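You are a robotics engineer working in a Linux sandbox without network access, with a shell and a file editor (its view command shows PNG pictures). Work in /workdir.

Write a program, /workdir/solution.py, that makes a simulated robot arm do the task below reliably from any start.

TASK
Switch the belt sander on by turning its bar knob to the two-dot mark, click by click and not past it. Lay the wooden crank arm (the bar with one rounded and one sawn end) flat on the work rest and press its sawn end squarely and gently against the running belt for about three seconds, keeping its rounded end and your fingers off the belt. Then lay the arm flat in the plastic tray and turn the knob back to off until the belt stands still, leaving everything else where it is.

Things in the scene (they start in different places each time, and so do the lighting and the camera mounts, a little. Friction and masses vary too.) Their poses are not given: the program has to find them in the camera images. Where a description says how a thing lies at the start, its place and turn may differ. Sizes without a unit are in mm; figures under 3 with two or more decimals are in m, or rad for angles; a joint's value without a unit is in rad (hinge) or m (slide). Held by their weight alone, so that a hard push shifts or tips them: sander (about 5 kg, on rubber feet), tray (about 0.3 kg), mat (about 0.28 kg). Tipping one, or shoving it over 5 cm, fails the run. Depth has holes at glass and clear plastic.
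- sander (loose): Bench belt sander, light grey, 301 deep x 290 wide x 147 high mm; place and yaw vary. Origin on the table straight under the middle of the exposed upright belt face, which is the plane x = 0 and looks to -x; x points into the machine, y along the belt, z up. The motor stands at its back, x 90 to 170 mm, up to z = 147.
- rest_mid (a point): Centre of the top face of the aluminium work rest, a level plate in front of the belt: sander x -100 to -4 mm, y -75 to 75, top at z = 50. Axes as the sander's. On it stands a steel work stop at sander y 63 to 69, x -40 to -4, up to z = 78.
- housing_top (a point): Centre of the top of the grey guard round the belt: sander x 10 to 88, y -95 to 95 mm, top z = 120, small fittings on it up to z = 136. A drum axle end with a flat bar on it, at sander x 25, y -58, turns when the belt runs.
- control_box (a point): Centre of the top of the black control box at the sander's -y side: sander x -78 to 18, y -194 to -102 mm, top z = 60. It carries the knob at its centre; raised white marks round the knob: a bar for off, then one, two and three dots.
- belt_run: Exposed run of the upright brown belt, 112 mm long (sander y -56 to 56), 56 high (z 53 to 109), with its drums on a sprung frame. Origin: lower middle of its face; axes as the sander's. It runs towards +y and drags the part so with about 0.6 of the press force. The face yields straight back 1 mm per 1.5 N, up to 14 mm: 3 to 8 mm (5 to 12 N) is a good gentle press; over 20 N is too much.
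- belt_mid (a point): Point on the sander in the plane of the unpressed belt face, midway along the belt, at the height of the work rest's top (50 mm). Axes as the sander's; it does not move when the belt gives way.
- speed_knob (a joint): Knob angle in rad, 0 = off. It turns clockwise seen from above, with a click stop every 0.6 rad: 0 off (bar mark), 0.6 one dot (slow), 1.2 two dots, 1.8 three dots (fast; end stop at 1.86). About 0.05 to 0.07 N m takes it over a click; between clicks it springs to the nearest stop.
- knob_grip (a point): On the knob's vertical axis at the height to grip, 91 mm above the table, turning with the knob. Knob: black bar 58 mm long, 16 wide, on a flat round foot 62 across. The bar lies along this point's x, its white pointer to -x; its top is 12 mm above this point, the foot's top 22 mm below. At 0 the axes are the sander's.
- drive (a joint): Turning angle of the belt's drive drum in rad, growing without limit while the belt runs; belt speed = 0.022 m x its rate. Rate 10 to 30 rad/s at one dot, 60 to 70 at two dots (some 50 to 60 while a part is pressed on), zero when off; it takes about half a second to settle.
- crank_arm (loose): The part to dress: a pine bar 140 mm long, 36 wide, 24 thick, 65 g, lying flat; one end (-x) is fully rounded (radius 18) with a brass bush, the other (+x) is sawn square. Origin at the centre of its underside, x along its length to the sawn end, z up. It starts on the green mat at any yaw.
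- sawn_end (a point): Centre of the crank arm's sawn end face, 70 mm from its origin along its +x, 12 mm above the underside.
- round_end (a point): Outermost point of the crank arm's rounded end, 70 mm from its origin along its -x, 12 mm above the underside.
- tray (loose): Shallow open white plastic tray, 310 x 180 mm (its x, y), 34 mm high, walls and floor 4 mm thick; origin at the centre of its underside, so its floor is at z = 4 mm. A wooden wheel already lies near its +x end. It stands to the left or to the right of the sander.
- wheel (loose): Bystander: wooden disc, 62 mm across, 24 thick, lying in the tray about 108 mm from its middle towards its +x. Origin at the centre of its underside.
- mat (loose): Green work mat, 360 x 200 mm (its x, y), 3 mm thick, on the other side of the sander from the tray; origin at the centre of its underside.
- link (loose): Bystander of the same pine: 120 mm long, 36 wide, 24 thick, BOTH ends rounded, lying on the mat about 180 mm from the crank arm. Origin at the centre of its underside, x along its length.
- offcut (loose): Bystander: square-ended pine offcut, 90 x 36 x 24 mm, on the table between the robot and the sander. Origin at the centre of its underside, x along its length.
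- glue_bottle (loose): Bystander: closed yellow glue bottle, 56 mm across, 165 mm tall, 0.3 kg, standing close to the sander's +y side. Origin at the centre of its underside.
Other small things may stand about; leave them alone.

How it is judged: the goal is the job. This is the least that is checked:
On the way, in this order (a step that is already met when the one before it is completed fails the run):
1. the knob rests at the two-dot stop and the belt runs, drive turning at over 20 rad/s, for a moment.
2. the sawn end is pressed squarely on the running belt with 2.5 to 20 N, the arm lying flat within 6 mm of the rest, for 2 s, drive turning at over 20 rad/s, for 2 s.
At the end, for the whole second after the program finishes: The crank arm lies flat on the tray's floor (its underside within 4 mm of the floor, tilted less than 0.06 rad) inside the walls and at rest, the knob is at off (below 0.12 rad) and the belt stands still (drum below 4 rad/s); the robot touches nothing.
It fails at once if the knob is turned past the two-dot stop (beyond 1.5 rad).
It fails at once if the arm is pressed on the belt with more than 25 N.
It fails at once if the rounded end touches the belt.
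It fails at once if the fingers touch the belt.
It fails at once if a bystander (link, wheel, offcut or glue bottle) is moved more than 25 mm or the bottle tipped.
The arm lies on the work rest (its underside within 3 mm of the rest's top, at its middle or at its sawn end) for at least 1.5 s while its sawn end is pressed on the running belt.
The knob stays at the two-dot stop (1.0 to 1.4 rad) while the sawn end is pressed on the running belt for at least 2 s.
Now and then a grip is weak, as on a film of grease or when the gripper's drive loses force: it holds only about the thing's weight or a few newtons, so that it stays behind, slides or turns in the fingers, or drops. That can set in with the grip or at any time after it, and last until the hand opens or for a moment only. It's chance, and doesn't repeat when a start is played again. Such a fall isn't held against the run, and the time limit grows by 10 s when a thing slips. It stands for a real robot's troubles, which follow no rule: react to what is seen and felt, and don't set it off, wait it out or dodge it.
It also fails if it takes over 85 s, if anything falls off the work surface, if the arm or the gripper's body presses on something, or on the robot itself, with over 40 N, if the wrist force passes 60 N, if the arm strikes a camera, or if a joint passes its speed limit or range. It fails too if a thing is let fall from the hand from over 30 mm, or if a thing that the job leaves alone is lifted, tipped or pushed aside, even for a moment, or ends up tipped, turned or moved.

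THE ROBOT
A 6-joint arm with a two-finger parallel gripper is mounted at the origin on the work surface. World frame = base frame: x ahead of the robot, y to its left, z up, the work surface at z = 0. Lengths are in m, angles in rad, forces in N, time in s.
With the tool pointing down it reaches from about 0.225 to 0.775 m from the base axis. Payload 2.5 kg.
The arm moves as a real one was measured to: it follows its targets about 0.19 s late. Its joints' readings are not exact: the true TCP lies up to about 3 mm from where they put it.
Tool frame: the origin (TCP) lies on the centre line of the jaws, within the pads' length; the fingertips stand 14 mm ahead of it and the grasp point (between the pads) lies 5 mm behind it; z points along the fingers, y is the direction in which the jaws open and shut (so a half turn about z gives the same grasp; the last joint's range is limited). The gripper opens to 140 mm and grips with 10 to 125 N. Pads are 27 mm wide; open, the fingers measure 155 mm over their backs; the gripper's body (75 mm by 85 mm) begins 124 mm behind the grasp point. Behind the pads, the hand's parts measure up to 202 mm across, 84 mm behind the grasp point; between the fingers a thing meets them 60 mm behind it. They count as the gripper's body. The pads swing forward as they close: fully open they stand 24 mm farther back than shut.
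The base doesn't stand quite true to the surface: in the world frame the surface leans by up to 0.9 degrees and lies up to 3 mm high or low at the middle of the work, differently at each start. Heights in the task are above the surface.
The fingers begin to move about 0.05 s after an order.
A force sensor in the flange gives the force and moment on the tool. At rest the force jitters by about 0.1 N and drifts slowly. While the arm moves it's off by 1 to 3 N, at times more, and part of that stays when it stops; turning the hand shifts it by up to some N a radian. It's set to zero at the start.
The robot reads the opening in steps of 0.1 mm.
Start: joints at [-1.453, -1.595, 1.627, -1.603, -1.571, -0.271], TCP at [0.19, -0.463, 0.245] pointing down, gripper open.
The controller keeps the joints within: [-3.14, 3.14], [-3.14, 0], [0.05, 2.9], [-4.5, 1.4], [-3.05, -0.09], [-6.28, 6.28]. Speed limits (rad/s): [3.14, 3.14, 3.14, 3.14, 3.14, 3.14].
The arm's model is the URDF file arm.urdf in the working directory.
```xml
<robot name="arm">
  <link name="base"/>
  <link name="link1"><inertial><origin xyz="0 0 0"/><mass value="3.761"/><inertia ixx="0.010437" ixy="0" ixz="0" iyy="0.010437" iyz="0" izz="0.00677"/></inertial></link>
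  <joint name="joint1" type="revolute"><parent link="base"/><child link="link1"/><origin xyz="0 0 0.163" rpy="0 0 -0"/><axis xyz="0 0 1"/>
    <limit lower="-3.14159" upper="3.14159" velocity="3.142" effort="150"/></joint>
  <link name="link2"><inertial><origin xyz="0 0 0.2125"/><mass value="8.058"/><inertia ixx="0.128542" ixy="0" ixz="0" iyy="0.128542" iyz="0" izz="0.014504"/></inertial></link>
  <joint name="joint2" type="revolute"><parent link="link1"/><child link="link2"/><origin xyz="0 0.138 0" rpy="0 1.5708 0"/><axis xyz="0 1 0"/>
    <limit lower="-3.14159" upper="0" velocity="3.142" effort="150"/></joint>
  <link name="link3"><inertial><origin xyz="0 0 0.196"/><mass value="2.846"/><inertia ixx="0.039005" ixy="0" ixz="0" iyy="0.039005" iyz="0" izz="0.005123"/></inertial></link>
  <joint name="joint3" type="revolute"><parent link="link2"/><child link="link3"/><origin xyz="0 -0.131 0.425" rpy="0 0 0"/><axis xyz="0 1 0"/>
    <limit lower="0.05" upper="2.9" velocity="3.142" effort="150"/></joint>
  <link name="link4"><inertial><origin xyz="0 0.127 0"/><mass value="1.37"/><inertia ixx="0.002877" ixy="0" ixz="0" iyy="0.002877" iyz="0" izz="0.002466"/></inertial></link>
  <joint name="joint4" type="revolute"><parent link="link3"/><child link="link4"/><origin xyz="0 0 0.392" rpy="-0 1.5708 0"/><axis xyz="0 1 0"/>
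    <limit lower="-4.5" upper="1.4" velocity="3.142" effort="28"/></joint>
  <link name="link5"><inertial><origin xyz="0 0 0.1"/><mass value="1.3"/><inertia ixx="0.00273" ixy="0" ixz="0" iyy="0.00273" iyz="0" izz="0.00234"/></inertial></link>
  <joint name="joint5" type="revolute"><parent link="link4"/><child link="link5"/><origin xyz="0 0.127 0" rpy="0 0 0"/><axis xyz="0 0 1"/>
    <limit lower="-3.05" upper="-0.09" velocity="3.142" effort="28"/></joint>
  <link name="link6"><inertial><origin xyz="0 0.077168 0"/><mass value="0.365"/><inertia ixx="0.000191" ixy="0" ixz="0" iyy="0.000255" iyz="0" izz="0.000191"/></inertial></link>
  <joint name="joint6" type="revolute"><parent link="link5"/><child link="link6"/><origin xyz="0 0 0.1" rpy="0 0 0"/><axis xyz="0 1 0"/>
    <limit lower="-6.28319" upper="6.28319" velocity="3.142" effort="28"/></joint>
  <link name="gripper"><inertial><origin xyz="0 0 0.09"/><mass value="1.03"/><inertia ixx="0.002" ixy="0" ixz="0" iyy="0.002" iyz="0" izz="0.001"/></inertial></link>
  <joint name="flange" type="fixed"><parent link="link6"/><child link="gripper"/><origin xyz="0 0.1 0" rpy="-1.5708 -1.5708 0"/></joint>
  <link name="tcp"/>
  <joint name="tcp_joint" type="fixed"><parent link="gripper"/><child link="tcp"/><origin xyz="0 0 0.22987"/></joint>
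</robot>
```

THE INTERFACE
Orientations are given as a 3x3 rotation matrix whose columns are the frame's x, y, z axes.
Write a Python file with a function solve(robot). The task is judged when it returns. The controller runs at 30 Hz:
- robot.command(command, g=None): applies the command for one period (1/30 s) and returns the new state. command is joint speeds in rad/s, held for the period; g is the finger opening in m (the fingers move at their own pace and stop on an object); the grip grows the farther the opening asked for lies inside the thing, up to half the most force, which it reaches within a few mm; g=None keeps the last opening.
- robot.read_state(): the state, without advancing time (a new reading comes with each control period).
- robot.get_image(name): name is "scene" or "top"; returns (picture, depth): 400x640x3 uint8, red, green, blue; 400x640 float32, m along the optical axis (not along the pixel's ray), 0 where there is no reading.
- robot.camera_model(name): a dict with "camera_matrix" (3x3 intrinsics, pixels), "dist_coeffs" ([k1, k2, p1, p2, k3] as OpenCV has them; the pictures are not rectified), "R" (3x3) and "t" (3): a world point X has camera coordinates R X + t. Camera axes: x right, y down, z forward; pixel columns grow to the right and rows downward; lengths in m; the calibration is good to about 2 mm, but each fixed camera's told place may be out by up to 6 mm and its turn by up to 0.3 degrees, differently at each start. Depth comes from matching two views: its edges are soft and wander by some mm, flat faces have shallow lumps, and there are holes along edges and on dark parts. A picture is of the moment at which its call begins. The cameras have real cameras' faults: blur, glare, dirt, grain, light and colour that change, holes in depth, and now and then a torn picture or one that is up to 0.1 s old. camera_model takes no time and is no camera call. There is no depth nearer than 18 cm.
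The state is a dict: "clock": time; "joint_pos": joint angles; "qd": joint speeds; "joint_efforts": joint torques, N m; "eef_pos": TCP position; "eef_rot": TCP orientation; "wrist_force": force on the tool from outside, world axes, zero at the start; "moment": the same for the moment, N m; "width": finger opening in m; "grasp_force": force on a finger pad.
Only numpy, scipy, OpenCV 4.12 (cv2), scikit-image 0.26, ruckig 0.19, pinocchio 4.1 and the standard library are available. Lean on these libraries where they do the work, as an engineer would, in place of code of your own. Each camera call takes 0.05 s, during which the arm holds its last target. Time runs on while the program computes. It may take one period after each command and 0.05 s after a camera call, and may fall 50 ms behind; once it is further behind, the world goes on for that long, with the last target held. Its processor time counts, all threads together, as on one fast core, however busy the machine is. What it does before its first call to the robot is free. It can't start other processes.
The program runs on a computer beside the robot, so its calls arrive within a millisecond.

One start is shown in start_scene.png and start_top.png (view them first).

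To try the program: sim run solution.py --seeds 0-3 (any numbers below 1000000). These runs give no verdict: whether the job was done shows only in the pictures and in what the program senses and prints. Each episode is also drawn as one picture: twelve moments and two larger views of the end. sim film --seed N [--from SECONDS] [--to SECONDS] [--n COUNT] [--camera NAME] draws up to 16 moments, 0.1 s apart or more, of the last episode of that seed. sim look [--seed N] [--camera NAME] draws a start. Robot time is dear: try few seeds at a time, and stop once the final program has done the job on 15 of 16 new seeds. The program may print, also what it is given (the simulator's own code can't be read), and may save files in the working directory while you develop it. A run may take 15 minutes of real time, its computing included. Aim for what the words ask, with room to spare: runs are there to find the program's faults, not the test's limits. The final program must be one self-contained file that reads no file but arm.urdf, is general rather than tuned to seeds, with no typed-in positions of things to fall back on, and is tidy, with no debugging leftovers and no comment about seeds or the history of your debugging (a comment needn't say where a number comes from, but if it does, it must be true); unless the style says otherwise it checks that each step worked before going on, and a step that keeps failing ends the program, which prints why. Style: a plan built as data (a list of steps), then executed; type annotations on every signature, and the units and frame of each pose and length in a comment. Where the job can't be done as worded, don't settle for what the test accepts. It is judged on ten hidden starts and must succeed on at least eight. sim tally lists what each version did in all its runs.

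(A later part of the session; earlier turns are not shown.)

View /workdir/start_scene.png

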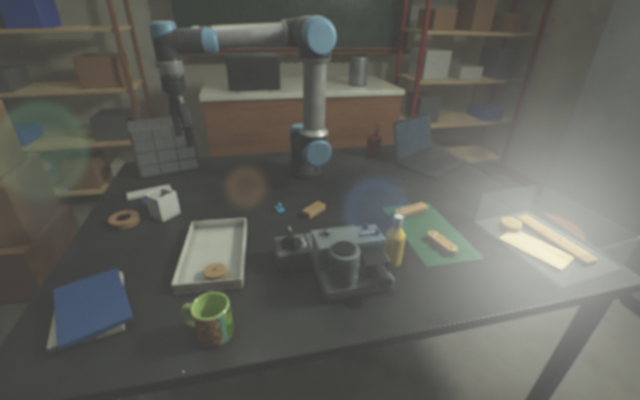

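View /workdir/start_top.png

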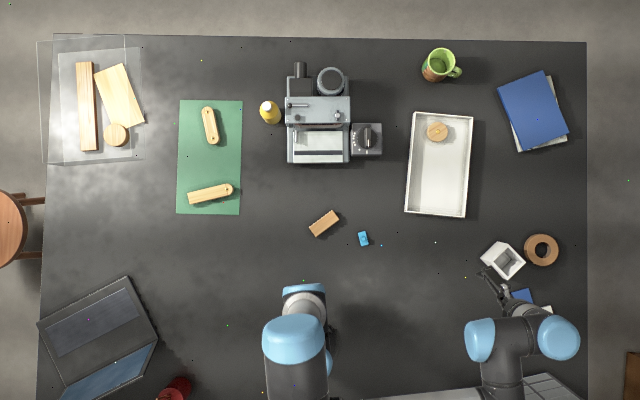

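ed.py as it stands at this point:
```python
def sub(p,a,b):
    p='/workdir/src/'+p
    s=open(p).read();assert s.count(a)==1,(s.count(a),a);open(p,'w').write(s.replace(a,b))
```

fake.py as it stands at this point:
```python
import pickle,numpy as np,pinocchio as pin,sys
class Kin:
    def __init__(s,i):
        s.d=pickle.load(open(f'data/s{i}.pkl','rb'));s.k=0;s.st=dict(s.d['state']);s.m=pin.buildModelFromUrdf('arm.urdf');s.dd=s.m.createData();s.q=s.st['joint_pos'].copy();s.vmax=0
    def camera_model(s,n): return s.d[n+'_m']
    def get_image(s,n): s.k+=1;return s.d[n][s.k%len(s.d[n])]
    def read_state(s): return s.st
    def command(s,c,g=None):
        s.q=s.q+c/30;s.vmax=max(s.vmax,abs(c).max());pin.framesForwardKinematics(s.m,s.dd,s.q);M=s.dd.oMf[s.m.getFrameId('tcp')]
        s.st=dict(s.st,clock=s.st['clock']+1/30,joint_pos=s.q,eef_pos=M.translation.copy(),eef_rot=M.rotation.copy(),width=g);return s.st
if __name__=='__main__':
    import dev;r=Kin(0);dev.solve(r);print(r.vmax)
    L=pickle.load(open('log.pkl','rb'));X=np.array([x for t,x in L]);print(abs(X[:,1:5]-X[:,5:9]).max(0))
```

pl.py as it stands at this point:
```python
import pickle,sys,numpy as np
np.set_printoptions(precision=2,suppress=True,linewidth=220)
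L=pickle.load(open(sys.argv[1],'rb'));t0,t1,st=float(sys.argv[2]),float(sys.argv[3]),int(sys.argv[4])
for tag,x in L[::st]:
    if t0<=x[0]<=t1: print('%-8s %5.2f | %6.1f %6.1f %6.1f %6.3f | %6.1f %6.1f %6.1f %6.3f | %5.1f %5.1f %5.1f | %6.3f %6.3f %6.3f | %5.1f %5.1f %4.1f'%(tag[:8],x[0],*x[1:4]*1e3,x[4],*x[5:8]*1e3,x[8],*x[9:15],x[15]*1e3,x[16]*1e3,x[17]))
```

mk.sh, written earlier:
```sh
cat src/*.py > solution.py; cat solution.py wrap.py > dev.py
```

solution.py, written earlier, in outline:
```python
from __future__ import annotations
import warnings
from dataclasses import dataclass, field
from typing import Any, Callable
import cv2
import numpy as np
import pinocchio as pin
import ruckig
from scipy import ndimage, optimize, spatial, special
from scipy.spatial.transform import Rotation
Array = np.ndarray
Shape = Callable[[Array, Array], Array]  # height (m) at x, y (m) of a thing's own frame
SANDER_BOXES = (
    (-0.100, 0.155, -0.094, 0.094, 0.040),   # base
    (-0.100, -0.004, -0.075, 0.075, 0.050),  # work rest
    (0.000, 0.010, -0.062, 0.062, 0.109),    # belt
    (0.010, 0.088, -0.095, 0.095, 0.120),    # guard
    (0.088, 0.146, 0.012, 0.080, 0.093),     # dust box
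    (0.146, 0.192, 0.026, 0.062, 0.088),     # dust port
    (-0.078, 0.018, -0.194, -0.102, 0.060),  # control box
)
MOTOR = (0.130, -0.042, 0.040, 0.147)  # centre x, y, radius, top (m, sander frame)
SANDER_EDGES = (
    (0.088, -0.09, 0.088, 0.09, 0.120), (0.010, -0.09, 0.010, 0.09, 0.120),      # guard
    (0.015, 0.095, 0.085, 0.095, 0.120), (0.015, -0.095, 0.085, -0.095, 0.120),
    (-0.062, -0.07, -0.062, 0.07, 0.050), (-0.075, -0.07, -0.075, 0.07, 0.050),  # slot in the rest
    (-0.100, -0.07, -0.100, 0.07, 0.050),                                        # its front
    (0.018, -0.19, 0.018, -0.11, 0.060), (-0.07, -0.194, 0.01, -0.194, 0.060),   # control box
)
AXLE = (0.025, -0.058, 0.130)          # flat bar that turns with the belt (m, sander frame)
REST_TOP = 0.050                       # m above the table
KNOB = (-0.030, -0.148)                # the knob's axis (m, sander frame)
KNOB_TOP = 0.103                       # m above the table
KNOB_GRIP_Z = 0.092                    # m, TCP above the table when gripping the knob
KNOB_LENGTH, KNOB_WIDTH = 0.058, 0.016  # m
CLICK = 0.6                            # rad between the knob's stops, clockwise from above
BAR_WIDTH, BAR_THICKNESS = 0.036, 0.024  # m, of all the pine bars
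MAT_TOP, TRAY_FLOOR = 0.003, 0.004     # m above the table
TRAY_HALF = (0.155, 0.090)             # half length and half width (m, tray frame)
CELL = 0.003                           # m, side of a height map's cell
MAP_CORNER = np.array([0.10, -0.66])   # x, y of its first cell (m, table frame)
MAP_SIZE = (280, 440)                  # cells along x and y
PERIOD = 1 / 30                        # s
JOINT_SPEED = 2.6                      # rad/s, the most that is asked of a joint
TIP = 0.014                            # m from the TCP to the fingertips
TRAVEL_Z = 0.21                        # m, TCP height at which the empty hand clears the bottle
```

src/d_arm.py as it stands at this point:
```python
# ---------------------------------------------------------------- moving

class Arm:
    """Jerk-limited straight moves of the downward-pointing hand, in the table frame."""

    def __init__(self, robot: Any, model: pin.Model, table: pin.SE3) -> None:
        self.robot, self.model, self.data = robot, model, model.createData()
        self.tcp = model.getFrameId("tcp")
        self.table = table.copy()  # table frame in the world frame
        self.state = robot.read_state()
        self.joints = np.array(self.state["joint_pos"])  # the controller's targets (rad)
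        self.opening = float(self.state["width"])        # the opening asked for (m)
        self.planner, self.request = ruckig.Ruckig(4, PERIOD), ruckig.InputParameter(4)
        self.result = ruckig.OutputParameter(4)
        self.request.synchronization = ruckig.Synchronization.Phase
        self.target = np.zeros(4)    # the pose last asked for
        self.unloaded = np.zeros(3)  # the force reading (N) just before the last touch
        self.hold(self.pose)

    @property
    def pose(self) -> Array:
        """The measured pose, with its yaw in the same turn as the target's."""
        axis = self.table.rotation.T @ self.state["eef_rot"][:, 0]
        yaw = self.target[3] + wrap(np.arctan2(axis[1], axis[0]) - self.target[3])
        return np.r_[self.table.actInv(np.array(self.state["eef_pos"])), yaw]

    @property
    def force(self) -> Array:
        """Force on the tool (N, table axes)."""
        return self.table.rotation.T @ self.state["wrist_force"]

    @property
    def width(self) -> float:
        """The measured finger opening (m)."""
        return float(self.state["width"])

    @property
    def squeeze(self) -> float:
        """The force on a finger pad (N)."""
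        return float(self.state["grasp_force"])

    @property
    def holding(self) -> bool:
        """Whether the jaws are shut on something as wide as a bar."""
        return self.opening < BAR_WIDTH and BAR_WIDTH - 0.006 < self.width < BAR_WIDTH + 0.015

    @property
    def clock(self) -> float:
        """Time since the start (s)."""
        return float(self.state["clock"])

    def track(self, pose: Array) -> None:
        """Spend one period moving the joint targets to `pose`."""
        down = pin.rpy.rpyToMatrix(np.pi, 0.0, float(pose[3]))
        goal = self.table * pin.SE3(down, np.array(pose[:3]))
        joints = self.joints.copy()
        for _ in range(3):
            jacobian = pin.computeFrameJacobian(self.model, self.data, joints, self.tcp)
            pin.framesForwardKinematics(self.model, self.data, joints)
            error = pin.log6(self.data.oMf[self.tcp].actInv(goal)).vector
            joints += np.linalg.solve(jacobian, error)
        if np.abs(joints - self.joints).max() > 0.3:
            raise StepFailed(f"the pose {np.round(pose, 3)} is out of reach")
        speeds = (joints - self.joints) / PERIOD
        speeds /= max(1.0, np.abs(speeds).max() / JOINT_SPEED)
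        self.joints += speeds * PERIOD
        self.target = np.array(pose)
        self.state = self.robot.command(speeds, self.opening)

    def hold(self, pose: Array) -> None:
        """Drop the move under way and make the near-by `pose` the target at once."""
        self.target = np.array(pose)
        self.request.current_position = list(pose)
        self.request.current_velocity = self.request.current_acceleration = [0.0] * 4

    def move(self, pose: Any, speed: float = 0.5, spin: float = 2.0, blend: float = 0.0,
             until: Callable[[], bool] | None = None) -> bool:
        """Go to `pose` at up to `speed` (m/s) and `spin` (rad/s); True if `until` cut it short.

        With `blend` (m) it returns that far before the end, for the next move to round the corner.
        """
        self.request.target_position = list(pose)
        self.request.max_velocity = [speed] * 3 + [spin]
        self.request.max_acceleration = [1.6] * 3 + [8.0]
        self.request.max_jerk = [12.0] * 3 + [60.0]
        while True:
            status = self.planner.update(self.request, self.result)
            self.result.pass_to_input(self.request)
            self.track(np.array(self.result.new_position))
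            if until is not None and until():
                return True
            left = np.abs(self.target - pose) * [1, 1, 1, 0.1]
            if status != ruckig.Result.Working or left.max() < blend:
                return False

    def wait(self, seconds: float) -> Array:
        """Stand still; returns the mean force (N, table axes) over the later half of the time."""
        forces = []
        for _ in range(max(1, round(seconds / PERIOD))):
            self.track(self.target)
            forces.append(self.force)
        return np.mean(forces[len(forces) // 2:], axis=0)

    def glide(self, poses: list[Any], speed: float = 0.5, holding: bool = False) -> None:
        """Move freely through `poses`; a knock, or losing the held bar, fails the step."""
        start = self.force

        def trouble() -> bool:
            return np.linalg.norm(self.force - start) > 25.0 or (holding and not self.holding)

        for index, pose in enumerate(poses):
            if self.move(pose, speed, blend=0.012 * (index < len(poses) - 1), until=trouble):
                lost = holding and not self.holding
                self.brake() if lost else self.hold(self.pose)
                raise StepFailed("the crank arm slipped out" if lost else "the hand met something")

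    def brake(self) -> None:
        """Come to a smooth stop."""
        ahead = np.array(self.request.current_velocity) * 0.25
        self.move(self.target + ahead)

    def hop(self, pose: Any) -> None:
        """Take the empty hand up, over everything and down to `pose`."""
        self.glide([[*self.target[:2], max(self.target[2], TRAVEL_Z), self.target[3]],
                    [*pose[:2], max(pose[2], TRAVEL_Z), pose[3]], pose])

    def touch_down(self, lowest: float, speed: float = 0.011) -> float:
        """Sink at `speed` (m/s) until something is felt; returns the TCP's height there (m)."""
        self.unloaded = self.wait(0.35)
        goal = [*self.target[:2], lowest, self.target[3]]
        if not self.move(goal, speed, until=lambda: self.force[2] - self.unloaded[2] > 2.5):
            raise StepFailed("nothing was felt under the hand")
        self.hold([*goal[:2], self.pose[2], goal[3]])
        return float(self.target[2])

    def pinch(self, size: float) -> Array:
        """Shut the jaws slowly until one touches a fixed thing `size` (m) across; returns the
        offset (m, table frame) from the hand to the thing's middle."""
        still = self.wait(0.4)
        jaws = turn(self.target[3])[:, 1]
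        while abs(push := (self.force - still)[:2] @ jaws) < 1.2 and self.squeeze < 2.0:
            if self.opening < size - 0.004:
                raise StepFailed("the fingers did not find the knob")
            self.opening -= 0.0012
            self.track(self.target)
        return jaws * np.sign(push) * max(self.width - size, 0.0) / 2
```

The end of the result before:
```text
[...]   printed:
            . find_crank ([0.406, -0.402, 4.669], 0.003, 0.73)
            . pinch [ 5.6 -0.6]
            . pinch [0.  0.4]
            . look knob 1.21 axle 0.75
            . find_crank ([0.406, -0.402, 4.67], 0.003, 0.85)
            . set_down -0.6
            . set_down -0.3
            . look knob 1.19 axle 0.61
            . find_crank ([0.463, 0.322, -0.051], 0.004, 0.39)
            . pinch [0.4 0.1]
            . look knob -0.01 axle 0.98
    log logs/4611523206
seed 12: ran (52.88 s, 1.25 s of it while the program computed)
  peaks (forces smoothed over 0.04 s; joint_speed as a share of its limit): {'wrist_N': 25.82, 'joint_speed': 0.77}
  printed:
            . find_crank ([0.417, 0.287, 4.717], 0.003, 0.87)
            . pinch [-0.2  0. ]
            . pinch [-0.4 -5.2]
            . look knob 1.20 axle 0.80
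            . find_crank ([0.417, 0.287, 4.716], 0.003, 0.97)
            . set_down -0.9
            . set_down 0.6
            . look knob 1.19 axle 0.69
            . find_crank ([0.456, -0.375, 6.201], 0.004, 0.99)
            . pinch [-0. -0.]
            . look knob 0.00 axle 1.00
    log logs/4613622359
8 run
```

```bash
cd /workdir; python3 - <<'E'
from ed import sub
sub('d_arm.py','''        self.request.target_position = list(pose)
        self.request.max_velocity = [speed] * 3 + [spin]
        self.request.max_acceleration = [1.6] * 3 + [8.0]
        self.request.max_jerk = [12.0] * 3 + [60.0]
        while True:
            status = self.planner.update(self.request, self.result)
            self.result.pass_to_input(self.request)
''','''        request = self.request
        # Ruckig cannot synchronise distances and speeds that are mere rounding errors.
        request.current_position = np.round(request.current_position, 6).tolist()
        request.current_velocity = np.round(request.current_velocity, 5).tolist()
        request.current_acceleration = np.round(request.current_acceleration, 4).tolist()
        request.target_position = np.round(pose, 6).tolist()
        request.max_velocity = [speed] * 3 + [spin]
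        request.max_acceleration = [1.6] * 3 + [8.0]
        request.max_jerk = [12.0] * 3 + [60.0]
        while True:
            try:
                status = self.planner.update(request, self.result)
            except ruckig.RuckigError as error:
                self.hold(self.target)
                raise StepFailed("no smooth move could be planned") from error
            self.result.pass_to_input(request)
''')
E
sh mk.sh; cat > t5.py <<'E'
from fake import *
import solution as S,glob
r=Kin(0);j=S.Job(r);a=j.arm
def tr(p): a.target=np.array(p)
a.track=tr;a.opening=.1
rng=np.random.default_rng(0);bad=0;over=0
for i in range(6000):
    p=np.r_[rng.uniform(.3,.7),rng.uniform(-.4,.4),rng.choice([.03,.132,.245]),rng.uniform(-3,3)]
    try:
        a.hop(p);a.glide([p-[0,0,.02,0]],.08);a.move(a.target+[0,0,.004,0]);a.move(a.target-[0,0,0,.6],spin=1.)
        if i%3==0: a.hop(S.LOOKOUT);a.hop(S.LOOKOUT)
    except S.StepFailed as e: bad+=1
print(bad)
for f in sorted(glob.glob('logs/*.pkl')):
    L=pickle.load(open(f,'rb'));X=np.array([x for t,x in L]);k=(abs(X[:,15]-.024)<1e-6)&(X[:,16]<.037)&(X[:,17]<50)
    k2=(abs(X[:,15]-.013)<1e-6)&(X[:,16]<.017)&(X[:,17]<20)
    P=np.array([x for t,x in L if t=='press'])
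    print(f,k.sum(),k2.sum(),X[k,0][[0,-1]] if k.sum()>3 else '', 'travel %.1f'%(1e3*np.linalg.norm(P[:,5:7]-P[0,5:7],axis=1).max()))
E
OMP_NUM_THREADS=1 python3 t5.py
```

```text
0
logs/3808291730.pkl 0 1  travel 18.8
logs/4020996518.pkl 0 2  travel 17.4
logs/4025847208.pkl 0 1  travel 16.8
logs/4034295095.pkl 0 2  travel 20.6
logs/4150705246.pkl 223 1 [24.5 31.9] travel 22.4
logs/4380436774.pkl 0 0  travel 17.4
logs/4410313386.pkl 0 1  travel 20.4
logs/4413507810.pkl 0 1  travel 17.0
logs/4418136708.pkl 0 1  travel 17.6
logs/4583044056.pkl 0 1  travel 15.8
logs/4608227800.pkl 0 1  travel 18.0
logs/4611523206.pkl 0 2  travel 21.0
logs/4613622359.pkl 0 1  travel 17.7
```

```bash
cd /workdir; cat > inj.py <<'E'

_cmd=_Log.command
def _c(s,c,g=None):
    if not hasattr(s,'t0'):
        s.t0=None
    now=s.L[-1][1][0] if s.L else 0
    if s.t0 is None and s.L and s.L[-1][0]==TAG: s.t0=now
    if s.t0 is not None and DELAY<now-s.t0<DELAY+DUR and g<.03: g=.0365
    st=s.r.command(c,g);f=sys._getframe(1);a=f.f_locals['self'];a.state=st
    tag=''
    while f and f.f_code.co_name!='execute':
        if f.f_code.co_name in('touch_down','pinch','glide') and not tag: tag=f.f_code.co_name[:2]+':'
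        last=f.f_code.co_name;f=f.f_back
    s.L.append((tag+last,np.r_[st['clock'],a.target,a.pose,a.force,st['moment'],g,st['width'],st['grasp_force']]))
    return st
_Log.command=_c
E
cat > inj.sh <<'E'
(cat dev.py inj.py; echo "TAG='$2';DELAY=$3;DUR=$4") > inj_$1.py; sim run inj_$1.py --seeds $1 > inj_$1.txt
E
sh inj.sh 13 gl:lay_on_rest 1.3 .4 & sh inj.sh 14 gl:lay_on_rest 2.3 .4 & sh inj.sh 15 gl:lay_in_tray 2.3 .4 & wait; cat inj_1[345].txt | grep -vE "pinch|find_sander"
```

```text
seed 13: stopped at 77.18 s: the program stopped with an error, or used up its computing time (77.18 s, 1.31 s of it while the program computed)
  peaks (forces smoothed over 0.04 s; joint_speed as a share of its limit): {'wrist_N': 22.48, 'joint_speed': 0.82}
  printed:
    Traceback (most recent call last):
      File "/workdir/inj_13.py", line 942, in solve
        pickle.dump(r.L,open(fn+'.pkl','wb'));pickle.dump((r.imgs,{n:robot.camera_model(n) for n in('top','scene')}),open(fn+'.img','wb'))
                                              ~~~~~~~~~~~^^^^^^^^^^^^^^^^^^^^^^^^^^^^^^^^^^^^^^^^^^^^^^^^^^^^^^^^^^^^^^^^^^^^^^^^^^^^^^^^^
    OSError: [Errno 27] File too large
            . find_crank ([0.446, 0.359, 2.762], 0.003, 1.17)
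      0.5 s  done: survey the bench
            . touch_down 54.3
      5.7 s  done: feel the work rest
     11.3 s  done: feel the knob
            . look knob 1.23 axle 0.65
     18.5 s  done: turn the knob to two dots
            . find_crank ([0.446, 0.359, 2.762], 0.003, 1.1)
            . touch_down 16.1
     24.8 s  done: pick up the crank arm
     27.2 s  failed: lay it on the work rest: the crank arm slipped out
            . look knob 1.23 axle 0.97
            . find_crank ([0.48, 0.202, 1.519], 0.003, 0.94)
            . touch_down 12.9
     36.0 s  done: pick up the crank arm
            . touch_down 66.0
            . set_down -2.0
     41.1 s  failed: lay it on the work rest: the crank arm has moved in the fingers (-2.0 mm)
            . touch_down 65.9
            . look knob 1.20 axle 0.77
            . find_crank ([0.583, 0.027, 6.215], 0.05, 0.57)
            . touch_down 62.8
     49.8 s  done: pick up the crank arm
            . touch_down 67.1
            . set_down -0.9
     54.5 s  done: lay it on the work rest
     59.9 s  done: press its sawn end on the belt
     59.9 s  done: have it in the hand
            . touch_down 21.5
            . set_down -0.5
            . look knob 1.25 axle 0.75
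            . find_crank ([0.515, -0.339, 6.196], 0.004, 0.86)
     67.5 s  done: lay it in the tray
            . look knob 0.00 axle 0.99
     76.8 s  done: turn the knob to off
     76.8 s  done: see the belt stand still
    log logs/4952744286
seed 13 drawn, picture: /workdir/pics/film_30_13.png
1 run
seed 14: stopped at 31.74 s: the program stopped with an error, or used up its computing time (31.74 s, 1.72 s of it while the program computed)
  peaks (forces smoothed over 0.04 s; joint_speed as a share of its limit): {'wrist_N': 20.22, 'joint_speed': 0.77}
  printed:
    Traceback (most recent call last):
      File "/workdir/inj_14.py", line 885, in execute
        step.action(job, **step.arguments)
        ~~~~~~~~~~~^^^^^^^^^^^^^^^^^^^^^^^
      File "/workdir/inj_14.py", line 768, in pick_up
        arm.hop(self.holding_at(place, floor + BAR_THICKNESS + 0.008))
        ~~~~~~~^^^^^^^^^^^^^^^^^^^^^^^^^^^^^^^^^^^^^^^^^^^^^^^^^^^^^^^
      File "/workdir/inj_14.py", line 533, in hop
        self.glide([[*self.target[:2], max(self.target[2], TRAVEL_Z), self.target[3]],
        ~~~~~~~~~~^^^^^^^^^^^^^^^^^^^^^^^^^^^^^^^^^^^^^^^^^^^^^^^^^^^^^^^^^^^^^^^^^^^^
      File "/workdir/inj_14.py", line 521, in glide
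        if self.move(pose, speed, blend=0.012 * (index < len(poses) - 1), until=trouble):
           ~~~~~~~~~^^^^^^^^^^^^^^^^^^^^^^^^^^^^^^^^^^^^^^^^^^^^^^^^^^^^^^^^^^^^^^^^^^^^
      File "/workdir/inj_14.py", line 498, in move
        self.track(np.array(self.result.new_position))
        ~~~~~~~~~~^^^^^^^^^^^^^^^^^^^^^^^^^^^^^^^^^^^^
      File "/workdir/inj_14.py", line 463, in track
        raise StepFailed(f"the pose {np.round(pose, 3)} is out of reach")
    program.StepFailed: the pose [ 0.587 -0.587  0.221 -0.05 ] is out of reach
    
    During handling of the above exception, another exception occurred:
    
    Traceback (most recent call last):
      File "/workdir/inj_14.py", line 903, in solve
        execute(job, PLAN)
        ~~~~~~~^^^^^^^^^^^
      File "/workdir/inj_14.py", line 891, in execute
        job.recover()
        ~~~~~~~~~~~^^
      File "/workdir/inj_14.py", line 680, in recover
        self.look()
        ~~~~~~~~~^^
      File "/workdir/inj_14.py", line 932, in _look
        _lk(s)
        ~~~^^^
      File "/workdir/inj_14.py", line 577, in look
        self.arm.hop(LOOKOUT)
        ~~~~~~~~~~~~^^^^^^^^^
      File "/workdir/inj_14.py", line 533, in hop
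        self.glide([[*self.target[:2], max(self.target[2], TRAVEL_Z), self.target[3]],
        ~~~~~~~~~~^^^^^^^^^^^^^^^^^^^^^^^^^^^^^^^^^^^^^^^^^^^^^^^^^^^^^^^^^^^^^^^^^^^^
      File "/workdir/inj_14.py", line 521, in glide
        if self.move(pose, speed, blend=0.012 * (index < len(poses) - 1), until=trouble):
           ~~~~~~~~~^^^^^^^^^^^^^^^^^^^^^^^^^^^^^^^^^^^^^^^^^^^^^^^^^^^^^^^^^^^^^^^^^^^^
      File "/workdir/inj_14.py", line 498, in move
        self.track(np.array(self.result.new_position))
        ~~~~~~~~~~^^^^^^^^^^^^^^^^^^^^^^^^^^^^^^^^^^^^
      File "/workdir/inj_14.py", line 463, in track
        raise StepFailed(f"the pose {np.round(pose, 3)} is out of reach")
    program.StepFailed: the pose [ 0.64  -0.599  0.22   0.193] is out of reach
    
    During handling of the above exception, another exception occurred:
    
    Traceback (most recent call last):
      File "/workdir/inj_14.py", line 939, in solve
        try: _solve(r)
             ~~~~~~^^^
      File "/workdir/inj_14.py", line 907, in solve
        job.turn_knob(0)
        ~~~~~~~~~~~~~^^^
      File "/workdir/inj_14.py", line 732, in turn_knob
        self.over_knob(self.facing(self.sander[2] - now * CLICK), opening)
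        ~~~~~~~~~~~~~~^^^^^^^^^^^^^^^^^^^^^^^^^^^^^^^^^^^^^^^^^^^^^^^^^^^^
      File "/workdir/inj_14.py", line 686, in over_knob
        self.arm.hop([*knob, KNOB_TOP + TIP + 0.015, yaw])
        ~~~~~~~~~~~~^^^^^^^^^^^^^^^^^^^^^^^^^^^^^^^^^^^^^^
      File "/workdir/inj_14.py", line 533, in hop
        self.glide([[*self.target[:2], max(self.target[2], TRAVEL_Z), self.target[3]],
        ~~~~~~~~~~^^^^^^^^^^^^^^^^^^^^^^^^^^^^^^^^^^^^^^^^^^^^^^^^^^^^^^^^^^^^^^^^^^^^
      File "/workdir/inj_14.py", line 521, in glide
        if self.move(pose, speed, blend=0.012 * (index < len(poses) - 1), until=trouble):
           ~~~~~~~~~^^^^^^^^^^^^^^^^^^^^^^^^^^^^^^^^^^^^^^^^^^^^^^^^^^^^^^^^^^^^^^^^^^^^
      File "/workdir/inj_14.py", line 498, in move
        self.track(np.array(self.result.new_position))
        ~~~~~~~~~~^^^^^^^^^^^^^^^^^^^^^^^^^^^^^^^^^^^^
      File "/workdir/inj_14.py", line 463, in track
        raise StepFailed(f"the pose {np.round(pose, 3)} is out of reach")
    program.StepFailed: the pose [ 0.65  -0.6    0.22   0.237] is out of reach
            . find_crank ([0.489, -0.413, 3.866], 0.003, 1.81)
      0.7 s  done: survey the bench
            . touch_down 65.4
      4.8 s  done: feel the work rest
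     10.6 s  done: feel the knob
            . look knob 1.22 axle 0.80
     17.6 s  done: turn the knob to two dots
            . find_crank ([0.489, -0.413, 3.868], 0.003, 1.64)
            . touch_down 16.1
     22.8 s  done: pick up the crank arm
     25.7 s  failed: lay it on the work rest: the crank arm slipped out
            . look knob 1.21 axle 0.99
     28.0 s  failed: pick up the crank arm: the crank arm is not seen lying flat
            . look knob 1.24 axle 0.98
     28.9 s  failed: pick up the crank arm: the crank arm is not seen lying flat
            . look knob 1.18 axle 0.96
            . find_crank ([0.672, -0.625, 3.496], 0.003, 0.5)
     31.3 s  failed: pick up the crank arm: the pose [ 0.587 -0.587  0.221 -0.05 ] is out of reach
    Giving up: the pose [ 0.64  -0.599  0.22   0.193] is out of reach
    log logs/4787875602
seed 14 drawn, picture: /workdir/pics/film_29_14.png
1 run
seed 15: ran (52.16 s, 1.32 s of it while the program computed)
  peaks (forces smoothed over 0.04 s; joint_speed as a share of its limit): {'wrist_N': 23.1, 'joint_speed': 0.77}
  printed:
            . find_crank ([0.406, -0.326, 3.822], 0.003, 1.79)
      0.6 s  done: survey the bench
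            . touch_down 64.2
      4.9 s  done: feel the work rest
     10.6 s  done: feel the knob
            . look knob 1.17 axle 0.76
     17.9 s  done: turn the knob to two dots
            . find_crank ([0.406, -0.326, 3.822], 0.003, 1.78)
            . touch_down 15.9
     23.1 s  done: pick up the crank arm
            . touch_down 67.1
            . set_down -0.9
     28.5 s  done: lay it on the work rest
     33.8 s  done: press its sawn end on the belt
     33.8 s  done: have it in the hand
            . touch_down 41.2
            . set_down 19.2
            . look knob 1.20 axle 0.78
            . find_crank ([0.454, 0.361, 0.415], 0.004, 0.67)
     41.0 s  done: lay it in the tray
            . look knob 0.10 axle 1.00
     50.5 s  done: turn the knob to off
     50.5 s  done: see the belt stand still
    log logs/4846287416
seed 15 drawn, picture: /workdir/pics/film_28_15.png
1 run
```

View /workdir/pics/film_29_14.png

View /workdir/pics/film_28_15.png

```bash
cd /workdir; python3 pl.py logs/4846287416.pkl 35.5 39.5 3; python3 pl.py logs/4952744286.pkl 34 36.5 3;python3 pl.py logs/4952744286.pkl 40.6 41.2 2
```

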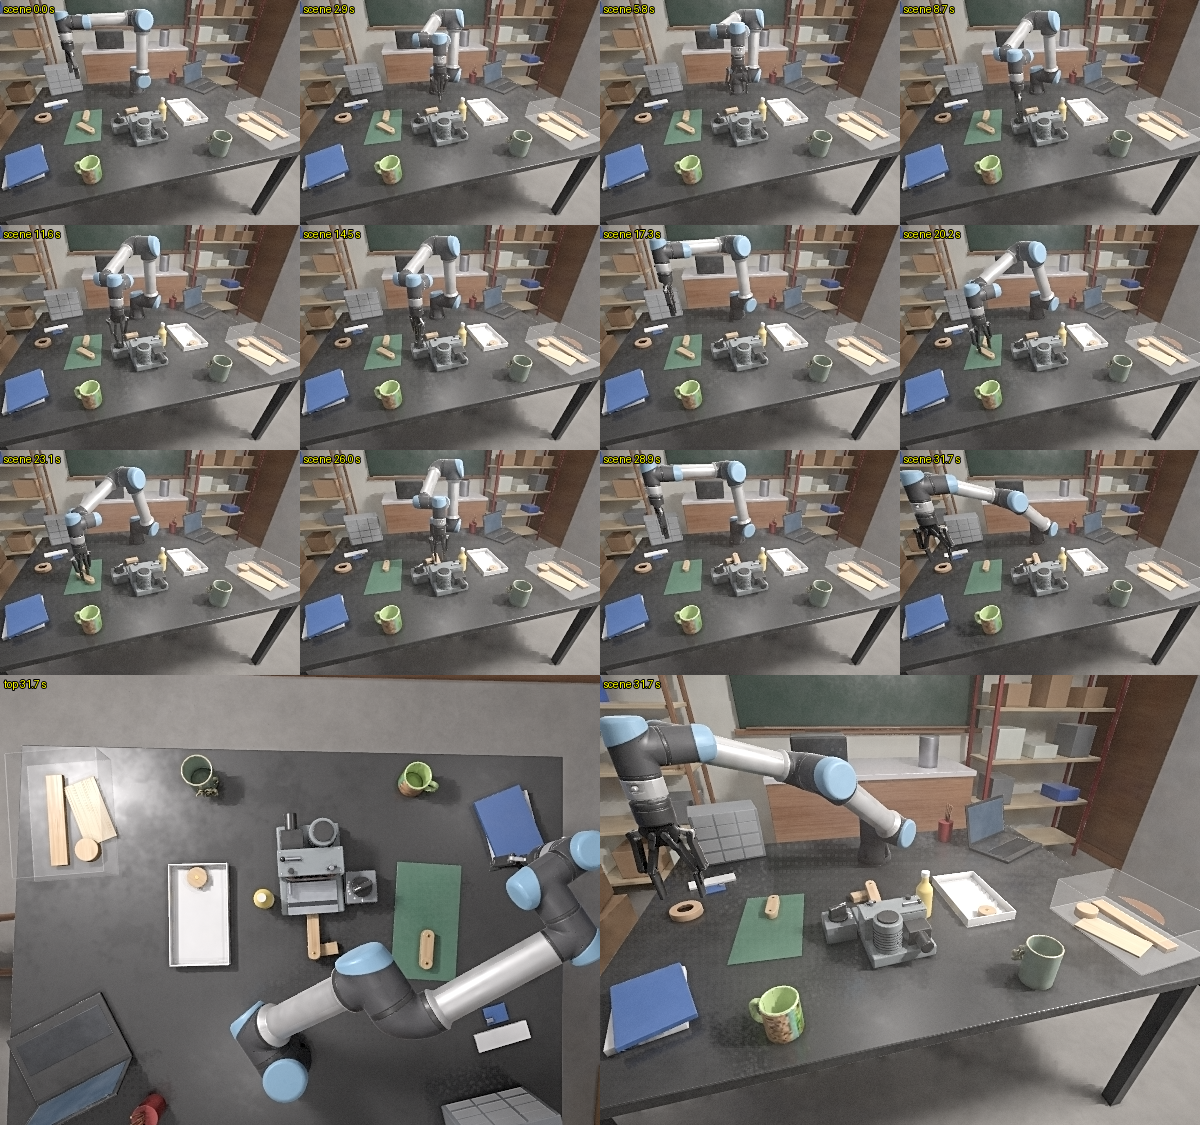

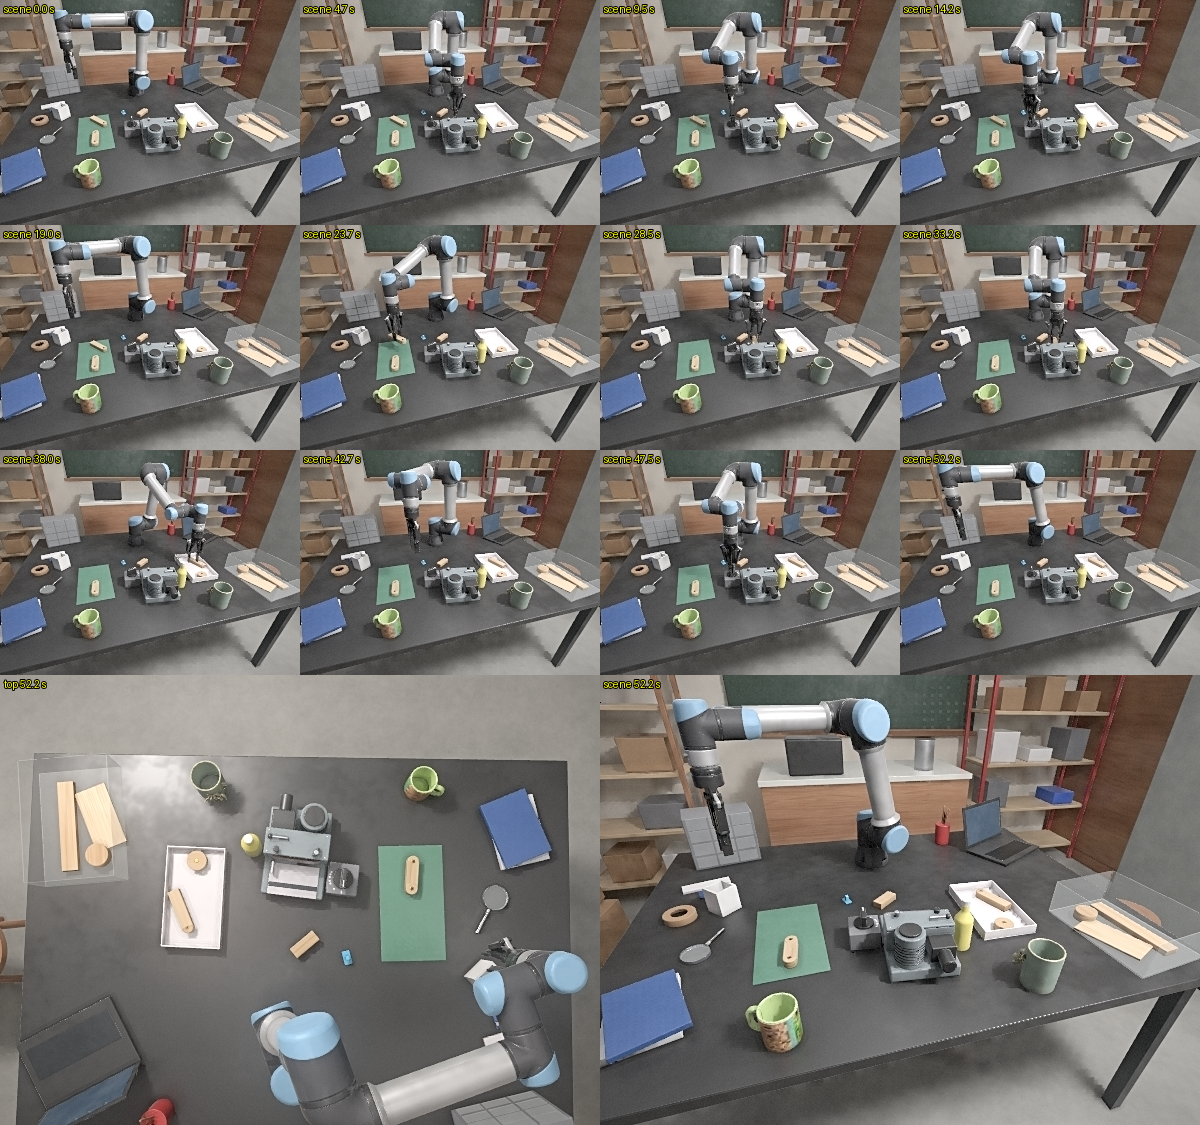

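```text
gl:lay_i 35.58 |  410.5  213.7   88.4 -0.056 |  414.1  183.9   88.4 -0.066 |  -1.3   2.0  -0.5 |  0.200 -0.042 -0.006 |  24.0  33.2 61.4
gl:lay_i 35.67 |  417.3  218.3   88.4 -0.050 |  412.3  201.1   88.4 -0.060 |  -2.3   0.2  -1.3 |  0.160  0.041  0.016 |  24.0  33.2 61.4
gl:lay_i 35.77 |  425.5  230.9   88.4 -0.044 |  414.5  211.3   88.4 -0.054 |  -2.9  -0.3  -0.8 | -0.014  0.022  0.011 |  24.0  33.2 61.4
gl:lay_i 35.88 |  433.7  256.6   88.4 -0.038 |  420.3  222.0   88.5 -0.049 |  -1.6  -0.9  -0.4 | -0.162 -0.019  0.004 |  24.0  33.2 61.4
gl:lay_i 35.98 |  441.9  286.5   88.4 -0.033 |  427.9  239.7   88.7 -0.044 |  -3.0  -1.6   0.5 | -0.157 -0.044  0.020 |  24.0  33.2 61.4
gl:lay_i 36.08 |  450.1  312.5   88.4 -0.027 |  436.1  264.0   88.9 -0.038 |  -1.1  -0.5   0.4 | -0.036 -0.050  0.008 |  24.0  33.2 61.4
gl:lay_i 36.17 |  457.6  325.1   87.8 -0.023 |  444.3  289.8   88.9 -0.032 |  -2.1   0.3  -0.1 |  0.130 -0.075  0.025 |  24.0  33.2 61.4
gl:lay_i 36.27 |  459.3  326.7   79.4 -0.021 |  451.7  309.5   88.3 -0.026 |  -2.0   0.6   1.1 |  0.186 -0.126  0.010 |  36.5  36.4  0.0
gl:lay_i 36.38 |  459.3  326.7   62.4 -0.020 |  456.4  320.0   83.9 -0.023 |  -1.6   0.1   2.1 |  0.108 -0.102  0.017 |  36.5  36.6  0.0
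gl:lay_i 36.48 |  459.3  326.7   47.8 -0.019 |  458.4  324.3   72.9 -0.021 |  -2.0   0.3   0.9 |  0.041 -0.090  0.024 |  36.5  36.6  0.0
gl:lay_i 36.58 |  459.3  326.7   44.0 -0.018 |  459.0  325.9   59.5 -0.020 |  -1.8  -0.7  -0.3 |  0.013 -0.063  0.028 |  36.5  36.6  0.0
to:lay_i 36.67 |  459.3  326.7   44.0 -0.017 |  459.1  326.4   50.4 -0.019 |  -2.0  -0.6   0.3 |  0.005 -0.049  0.027 |  24.0  26.6  0.0
to:lay_i 36.77 |  459.3  326.7   44.0 -0.017 |  459.2  326.6   46.4 -0.018 |  -2.2  -0.2   0.6 | -0.008 -0.061  0.033 |  24.0  24.0  0.0
to:lay_i 36.88 |  459.3  326.7   44.0 -0.017 |  459.2  326.7   44.8 -0.018 |  -1.8  -0.1   1.0 | -0.003 -0.076  0.018 |  24.0  24.0  0.0
to:lay_i 36.98 |  459.3  326.7   43.9 -0.017 |  459.3  326.7   44.3 -0.017 |  -1.9  -0.2   0.7 | -0.004 -0.058  0.019 |  24.0  24.0  0.0
to:lay_i 37.08 |  459.3  326.7   42.9 -0.017 |  459.3  326.7   44.0 -0.017 |  -1.7   0.1   1.1 | -0.008 -0.057  0.031 |  24.0  24.0  0.0
to:lay_i 37.17 |  459.3  326.7   41.8 -0.017 |  459.3  326.7   43.5 -0.017 |  -1.7  -0.1   1.0 |  0.004 -0.063  0.022 |  24.0  24.0  0.0
to:lay_i 37.27 |  459.3  326.7   40.7 -0.017 |  459.3  326.7   42.6 -0.017 |  -1.7  -0.1   0.5 | -0.010 -0.051  0.018 |  24.0  24.0  0.0
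to:lay_i 37.38 |  459.3  326.7   39.6 -0.017 |  459.3  326.7   41.5 -0.017 |  -1.8  -0.4   0.7 | -0.016 -0.057  0.015 |  24.0  24.0  0.0
lay_in_t 37.48 |  459.3  326.7   41.2 -0.017 |  459.5  326.8   41.1 -0.017 |  -2.5  -4.5  10.6 | -1.057  0.318  0.059 |  36.0  26.3  4.8
lay_in_t 37.58 |  459.3  326.7   41.2 -0.017 |  459.4  326.7   40.8 -0.017 |  -1.7  -0.1   0.7 |  0.010 -0.046  0.025 |  36.0  36.0  0.0
lay_in_t 37.67 |  459.3  326.7   40.7 -0.017 |  459.3  326.7   41.0 -0.017 |  -1.5  -0.2   0.8 | -0.009 -0.049  0.019 |  36.0  36.0  0.0
lay_in_t 37.77 |  459.3  326.7   38.7 -0.017 |  459.3  326.8   40.9 -0.017 |  -1.5  -0.2   0.9 |  0.001 -0.053  0.013 |  36.0  36.0  0.0
lay_in_t 37.88 |  459.4  326.9   40.6 -0.017 |  459.5  326.9   40.4 -0.017 | -10.7  -4.4  23.7 | -0.815  3.022  0.234 |  58.0  36.0 11.5
lay_in_t 37.98 |  459.4  326.9   40.6 -0.017 |  459.4  326.8   39.8 -0.017 |  -1.9  -0.6   0.4 |  0.000 -0.025  0.006 |  58.0  54.2  0.0
lay_in_t 38.08 |  459.4  326.9   40.6 -0.017 |  459.4  326.8   40.1 -0.017 |  -1.5  -0.3   0.7 | -0.004 -0.057  0.005 |  58.0  58.0  0.0
gl:lay_i 38.17 |  459.4  326.9   40.6 -0.017 |  459.4  326.9   40.4 -0.017 |  -1.6  -0.6   0.9 |  0.000 -0.047  0.014 |  58.0  58.0  0.0
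gl:lay_i 38.27 |  459.4  326.9   45.3 -0.017 |  459.4  326.8   40.6 -0.017 |  -1.5  -0.6   0.5 | -0.006 -0.048  0.015 |  58.0  58.0  0.0
gl:lay_i 38.38 |  459.4  326.9   64.0 -0.017 |  459.2  326.8   43.1 -0.017 |  -1.9  -1.2  -0.8 |  0.001 -0.048  0.010 |  58.0  58.0  0.0
gl:lay_i 38.48 |  459.4  326.9   98.0 -0.017 |  459.2  326.7   53.5 -0.017 |  -1.8   0.1  -1.8 | -0.013 -0.034  0.021 |  58.0  58.0  0.0
gl:lay_i 38.58 |  459.4  326.9  139.8 -0.017 |  459.6  326.9   76.2 -0.017 |  -1.1   0.4  -1.0 | -0.017 -0.034  0.031 |  58.0  58.0  0.0
gl:lay_i 38.67 |  459.4  326.9  177.5 -0.017 |  460.5  327.3  109.5 -0.017 |  -2.4  -1.4  -0.3 | -0.011 -0.056  0.030 |  58.0  58.0  0.0
gl:lay_i 38.77 |  459.4  326.9  201.2 -0.017 |  461.2  327.6  146.1 -0.017 |  -0.4  -0.2   0.4 | -0.008 -0.051  0.013 |  58.0  58.0  0.0
gl:lay_i 38.88 |  457.5  324.9  209.8 -0.027 |  461.1  327.5  176.9 -0.017 |  -0.9  -0.2   1.8 | -0.014 -0.056  0.042 |  58.0  58.0  0.0
gl:lay_i 38.98 |  451.1  311.5  211.9 -0.078 |  459.5  326.1  196.2 -0.024 |  -0.9  -0.6   2.3 |  0.106 -0.101  0.005 |  58.0  58.0  0.0
gl:lay_i 39.08 |  444.5  282.1  213.7 -0.141 |  455.3  318.4  205.8 -0.051 |  -1.2   1.9   1.5 |  0.216 -0.064  0.036 |  58.0  58.0  0.0
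gl:lay_i 39.17 |  437.8  238.1  215.5 -0.203 |  449.8  299.3  210.7 -0.098 |  -2.0   3.2   0.8 |  0.247 -0.043  0.021 |  58.0  58.0  0.0
gl:lay_i 39.27 |  431.2  188.3  217.2 -0.266 |  444.3  266.5  213.9 -0.154 |  -1.1   2.0  -0.2 |  0.184 -0.051  0.036 |  58.0  58.0  0.0
gl:lay_i 39.38 |  424.6  138.3  219.0 -0.328 |  438.7  223.7  216.4 -0.214 |  -2.4   1.0  -1.2 |  0.063 -0.056  0.023 |  58.0  58.0  0.0
gl:lay_i 39.48 |  417.9   88.3  220.8 -0.390 |  432.7  176.3  218.5 -0.276 |  -1.3   1.0   1.2 |  0.004 -0.052  0.023 |  58.0  58.0  0.0
to:pick_ 34.08 |  480.0  202.1   23.2 -1.623 |  480.0  202.1   24.0 -1.623 |   0.7   1.1   0.2 |  0.005 -0.007 -0.018 |  41.0  41.0  0.0
to:pick_ 34.17 |  480.0  202.1   22.1 -1.623 |  480.0  202.1   23.7 -1.623 |   0.7   1.2   0.5 |  0.006  0.004 -0.004 |  41.0  41.0  0.0
to:pick_ 34.27 |  480.0  202.1   21.0 -1.623 |  480.0  202.1   22.9 -1.623 |   0.6   1.2   0.5 | -0.001 -0.004 -0.013 |  41.0  41.0  0.0
to:pick_ 34.38 |  480.0  202.1   19.9 -1.623 |  480.0  202.1   21.9 -1.623 |   0.7   1.1   0.6 |  0.001 -0.001 -0.005 |  41.0  41.0  0.0
to:pick_ 34.48 |  480.0  202.1   18.8 -1.623 |  480.0  202.1   20.8 -1.623 |   0.3   0.8   0.4 | -0.003 -0.004 -0.008 |  41.0  41.0  0.0
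to:pick_ 34.58 |  480.0  202.1   17.7 -1.623 |  480.0  202.1   19.7 -1.623 |   0.7   1.1   0.3 | -0.003 -0.017 -0.005 |  41.0  41.0  0.0
to:pick_ 34.67 |  480.0  202.1   16.6 -1.623 |  480.0  202.1   18.7 -1.623 |   0.5   1.2   0.4 |  0.002 -0.009 -0.015 |  41.0  41.0  0.0
to:pick_ 34.77 |  480.0  202.1   15.5 -1.623 |  480.0  202.1   17.5 -1.623 |   0.5   1.1   0.3 | -0.013 -0.009 -0.022 |  41.0  41.0  0.0
to:pick_ 34.88 |  480.0  202.1   14.4 -1.623 |  480.0  202.1   16.5 -1.623 |   0.7   1.2   0.2 |  0.002 -0.007 -0.025 |  41.0  41.0  0.0
to:pick_ 34.98 |  480.0  202.1   13.3 -1.623 |  480.0  202.1   15.4 -1.623 |   0.6   0.7   0.5 |  0.018 -0.004 -0.009 |  41.0  41.0  0.0
to:pick_ 35.08 |  480.0  202.1   12.2 -1.623 |  480.0  202.1   14.3 -1.623 |   0.7   1.0   0.1 | -0.010 -0.001 -0.010 |  41.0  41.0  0.0
to:pick_ 35.17 |  480.0  202.1   11.1 -1.623 |  480.0  202.1   13.2 -1.623 |   0.4   1.0   0.5 |  0.007 -0.000 -0.019 |  41.0  41.0  0.0
pick_up  35.27 |  480.0  202.1   13.4 -1.623 |  480.2  202.1   12.8 -1.623 |  -8.5  -1.1  25.5 | -0.715  3.689  0.058 |  41.0  41.0 12.5
pick_up  35.38 |  480.0  202.1   16.5 -1.623 |  480.1  202.1   13.1 -1.623 |   0.6   0.8  -0.3 | -0.012 -0.006 -0.011 |  41.0  41.0  0.0
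pick_up  35.48 |  480.0  202.1   16.9 -1.623 |  480.0  202.1   14.6 -1.623 |   0.9   0.9   0.3 | -0.009  0.007 -0.006 |  41.0  41.0  0.0
pick_up  35.58 |  480.0  202.1   16.9 -1.623 |  480.1  202.1   15.9 -1.623 |   0.6   1.3   0.3 | -0.012 -0.005 -0.013 |  41.0  41.0  0.0
pick_up  35.67 |  480.0  202.1   16.9 -1.623 |  480.0  202.1   16.5 -1.623 |   0.8   1.1   0.1 | -0.004 -0.005 -0.016 |  41.0  41.0  0.0
pick_up  35.77 |  480.0  202.1   16.9 -1.623 |  480.0  202.1   16.7 -1.623 |  -0.7   1.6  -0.4 |  0.113  0.258 -0.017 |  24.0  38.6  0.0
pick_up  35.88 |  480.0  202.1   16.9 -1.623 |  480.3  202.1   17.1 -1.623 |   0.8   0.9   3.2 | -0.031 -0.015  0.005 |  24.0  33.3 61.6
pick_up  35.98 |  480.0  202.1   16.9 -1.623 |  480.3  202.1   17.1 -1.623 |   1.0   0.7   2.8 | -0.017 -0.070  0.006 |  24.0  33.3 61.5
gl:lay_o 36.08 |  480.0  202.1   16.9 -1.623 |  480.3  202.1   17.1 -1.623 |   1.1   0.9   2.6 |  0.000 -0.102  0.023 |  24.0  33.3 61.5
gl:lay_o 36.17 |  480.0  202.1   21.6 -1.623 |  480.2  202.1   17.2 -1.623 |   1.1   1.1  -0.4 | -0.013 -0.087 -0.024 |  24.0  33.3 61.3
gl:lay_o 36.27 |  480.0  202.1   39.4 -1.623 |  479.8  202.0   19.4 -1.623 |   0.4   1.1  -2.0 | -0.008 -0.007 -0.027 |  24.0  33.3 61.2
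gl:lay_o 36.38 |  480.0  202.1   64.1 -1.623 |  479.7  202.0   29.2 -1.623 |   0.9   1.2  -2.3 | -0.005 -0.011 -0.019 |  24.0  33.3 61.2
gl:lay_o 36.48 |  480.1  202.0   83.7 -1.623 |  480.2  202.1   47.1 -1.623 |   0.6   1.3  -1.5 | -0.018 -0.021  0.000 |  24.0  33.3 61.3
to:lay_o 40.64 |  579.8   27.1   69.1 -3.198 |  579.8   27.1   71.0 -3.198 |   3.4   1.2  -0.3 | -0.012 -0.021  0.037 |  24.0  33.3 61.3
to:lay_o 40.71 |  579.8   27.1   68.3 -3.198 |  579.8   27.1   70.3 -3.198 |   3.7   1.3  -0.2 | -0.001 -0.020  0.055 |  24.0  33.3 61.3
to:lay_o 40.77 |  579.8   27.1   67.6 -3.198 |  579.8   27.1   69.6 -3.198 |   3.4   1.3  -0.4 |  0.001 -0.014  0.057 |  24.0  33.3 61.3
to:lay_o 40.84 |  579.8   27.1   66.9 -3.198 |  579.8   27.1   68.8 -3.198 |   3.6   1.9  -0.5 |  0.003 -0.014  0.065 |  24.0  33.3 61.3
to:lay_o 40.91 |  579.8   27.1   66.1 -3.198 |  579.8   27.1   68.1 -3.198 |   3.7   1.5  -0.4 | -0.002 -0.020  0.051 |  24.0  33.3 61.3
to:lay_o 40.98 |  579.8   27.1   65.4 -3.198 |  579.8   27.1   67.4 -3.198 |   3.7   1.6  -0.4 | -0.011 -0.015  0.058 |  24.0  33.3 61.3
to:lay_o 41.04 |  579.8   27.1   64.7 -3.198 |  579.8   27.1   66.6 -3.198 |   3.3   1.5  -0.5 | -0.004 -0.025  0.068 |  24.0  33.3 61.3
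to:lay_o 41.11 |  579.8   27.1   63.9 -3.198 |  579.8   27.1   66.0 -3.198 |   1.3   2.1   6.9 |  0.133  0.840  0.035 |  24.0  33.3 62.1
to:recov 41.17 |  579.8   27.1   66.0 -3.198 |  579.9   27.1   65.8 -3.198 |  -2.0   2.9  14.1 |  0.286  2.074  0.014 |  24.0  33.3 62.8
```

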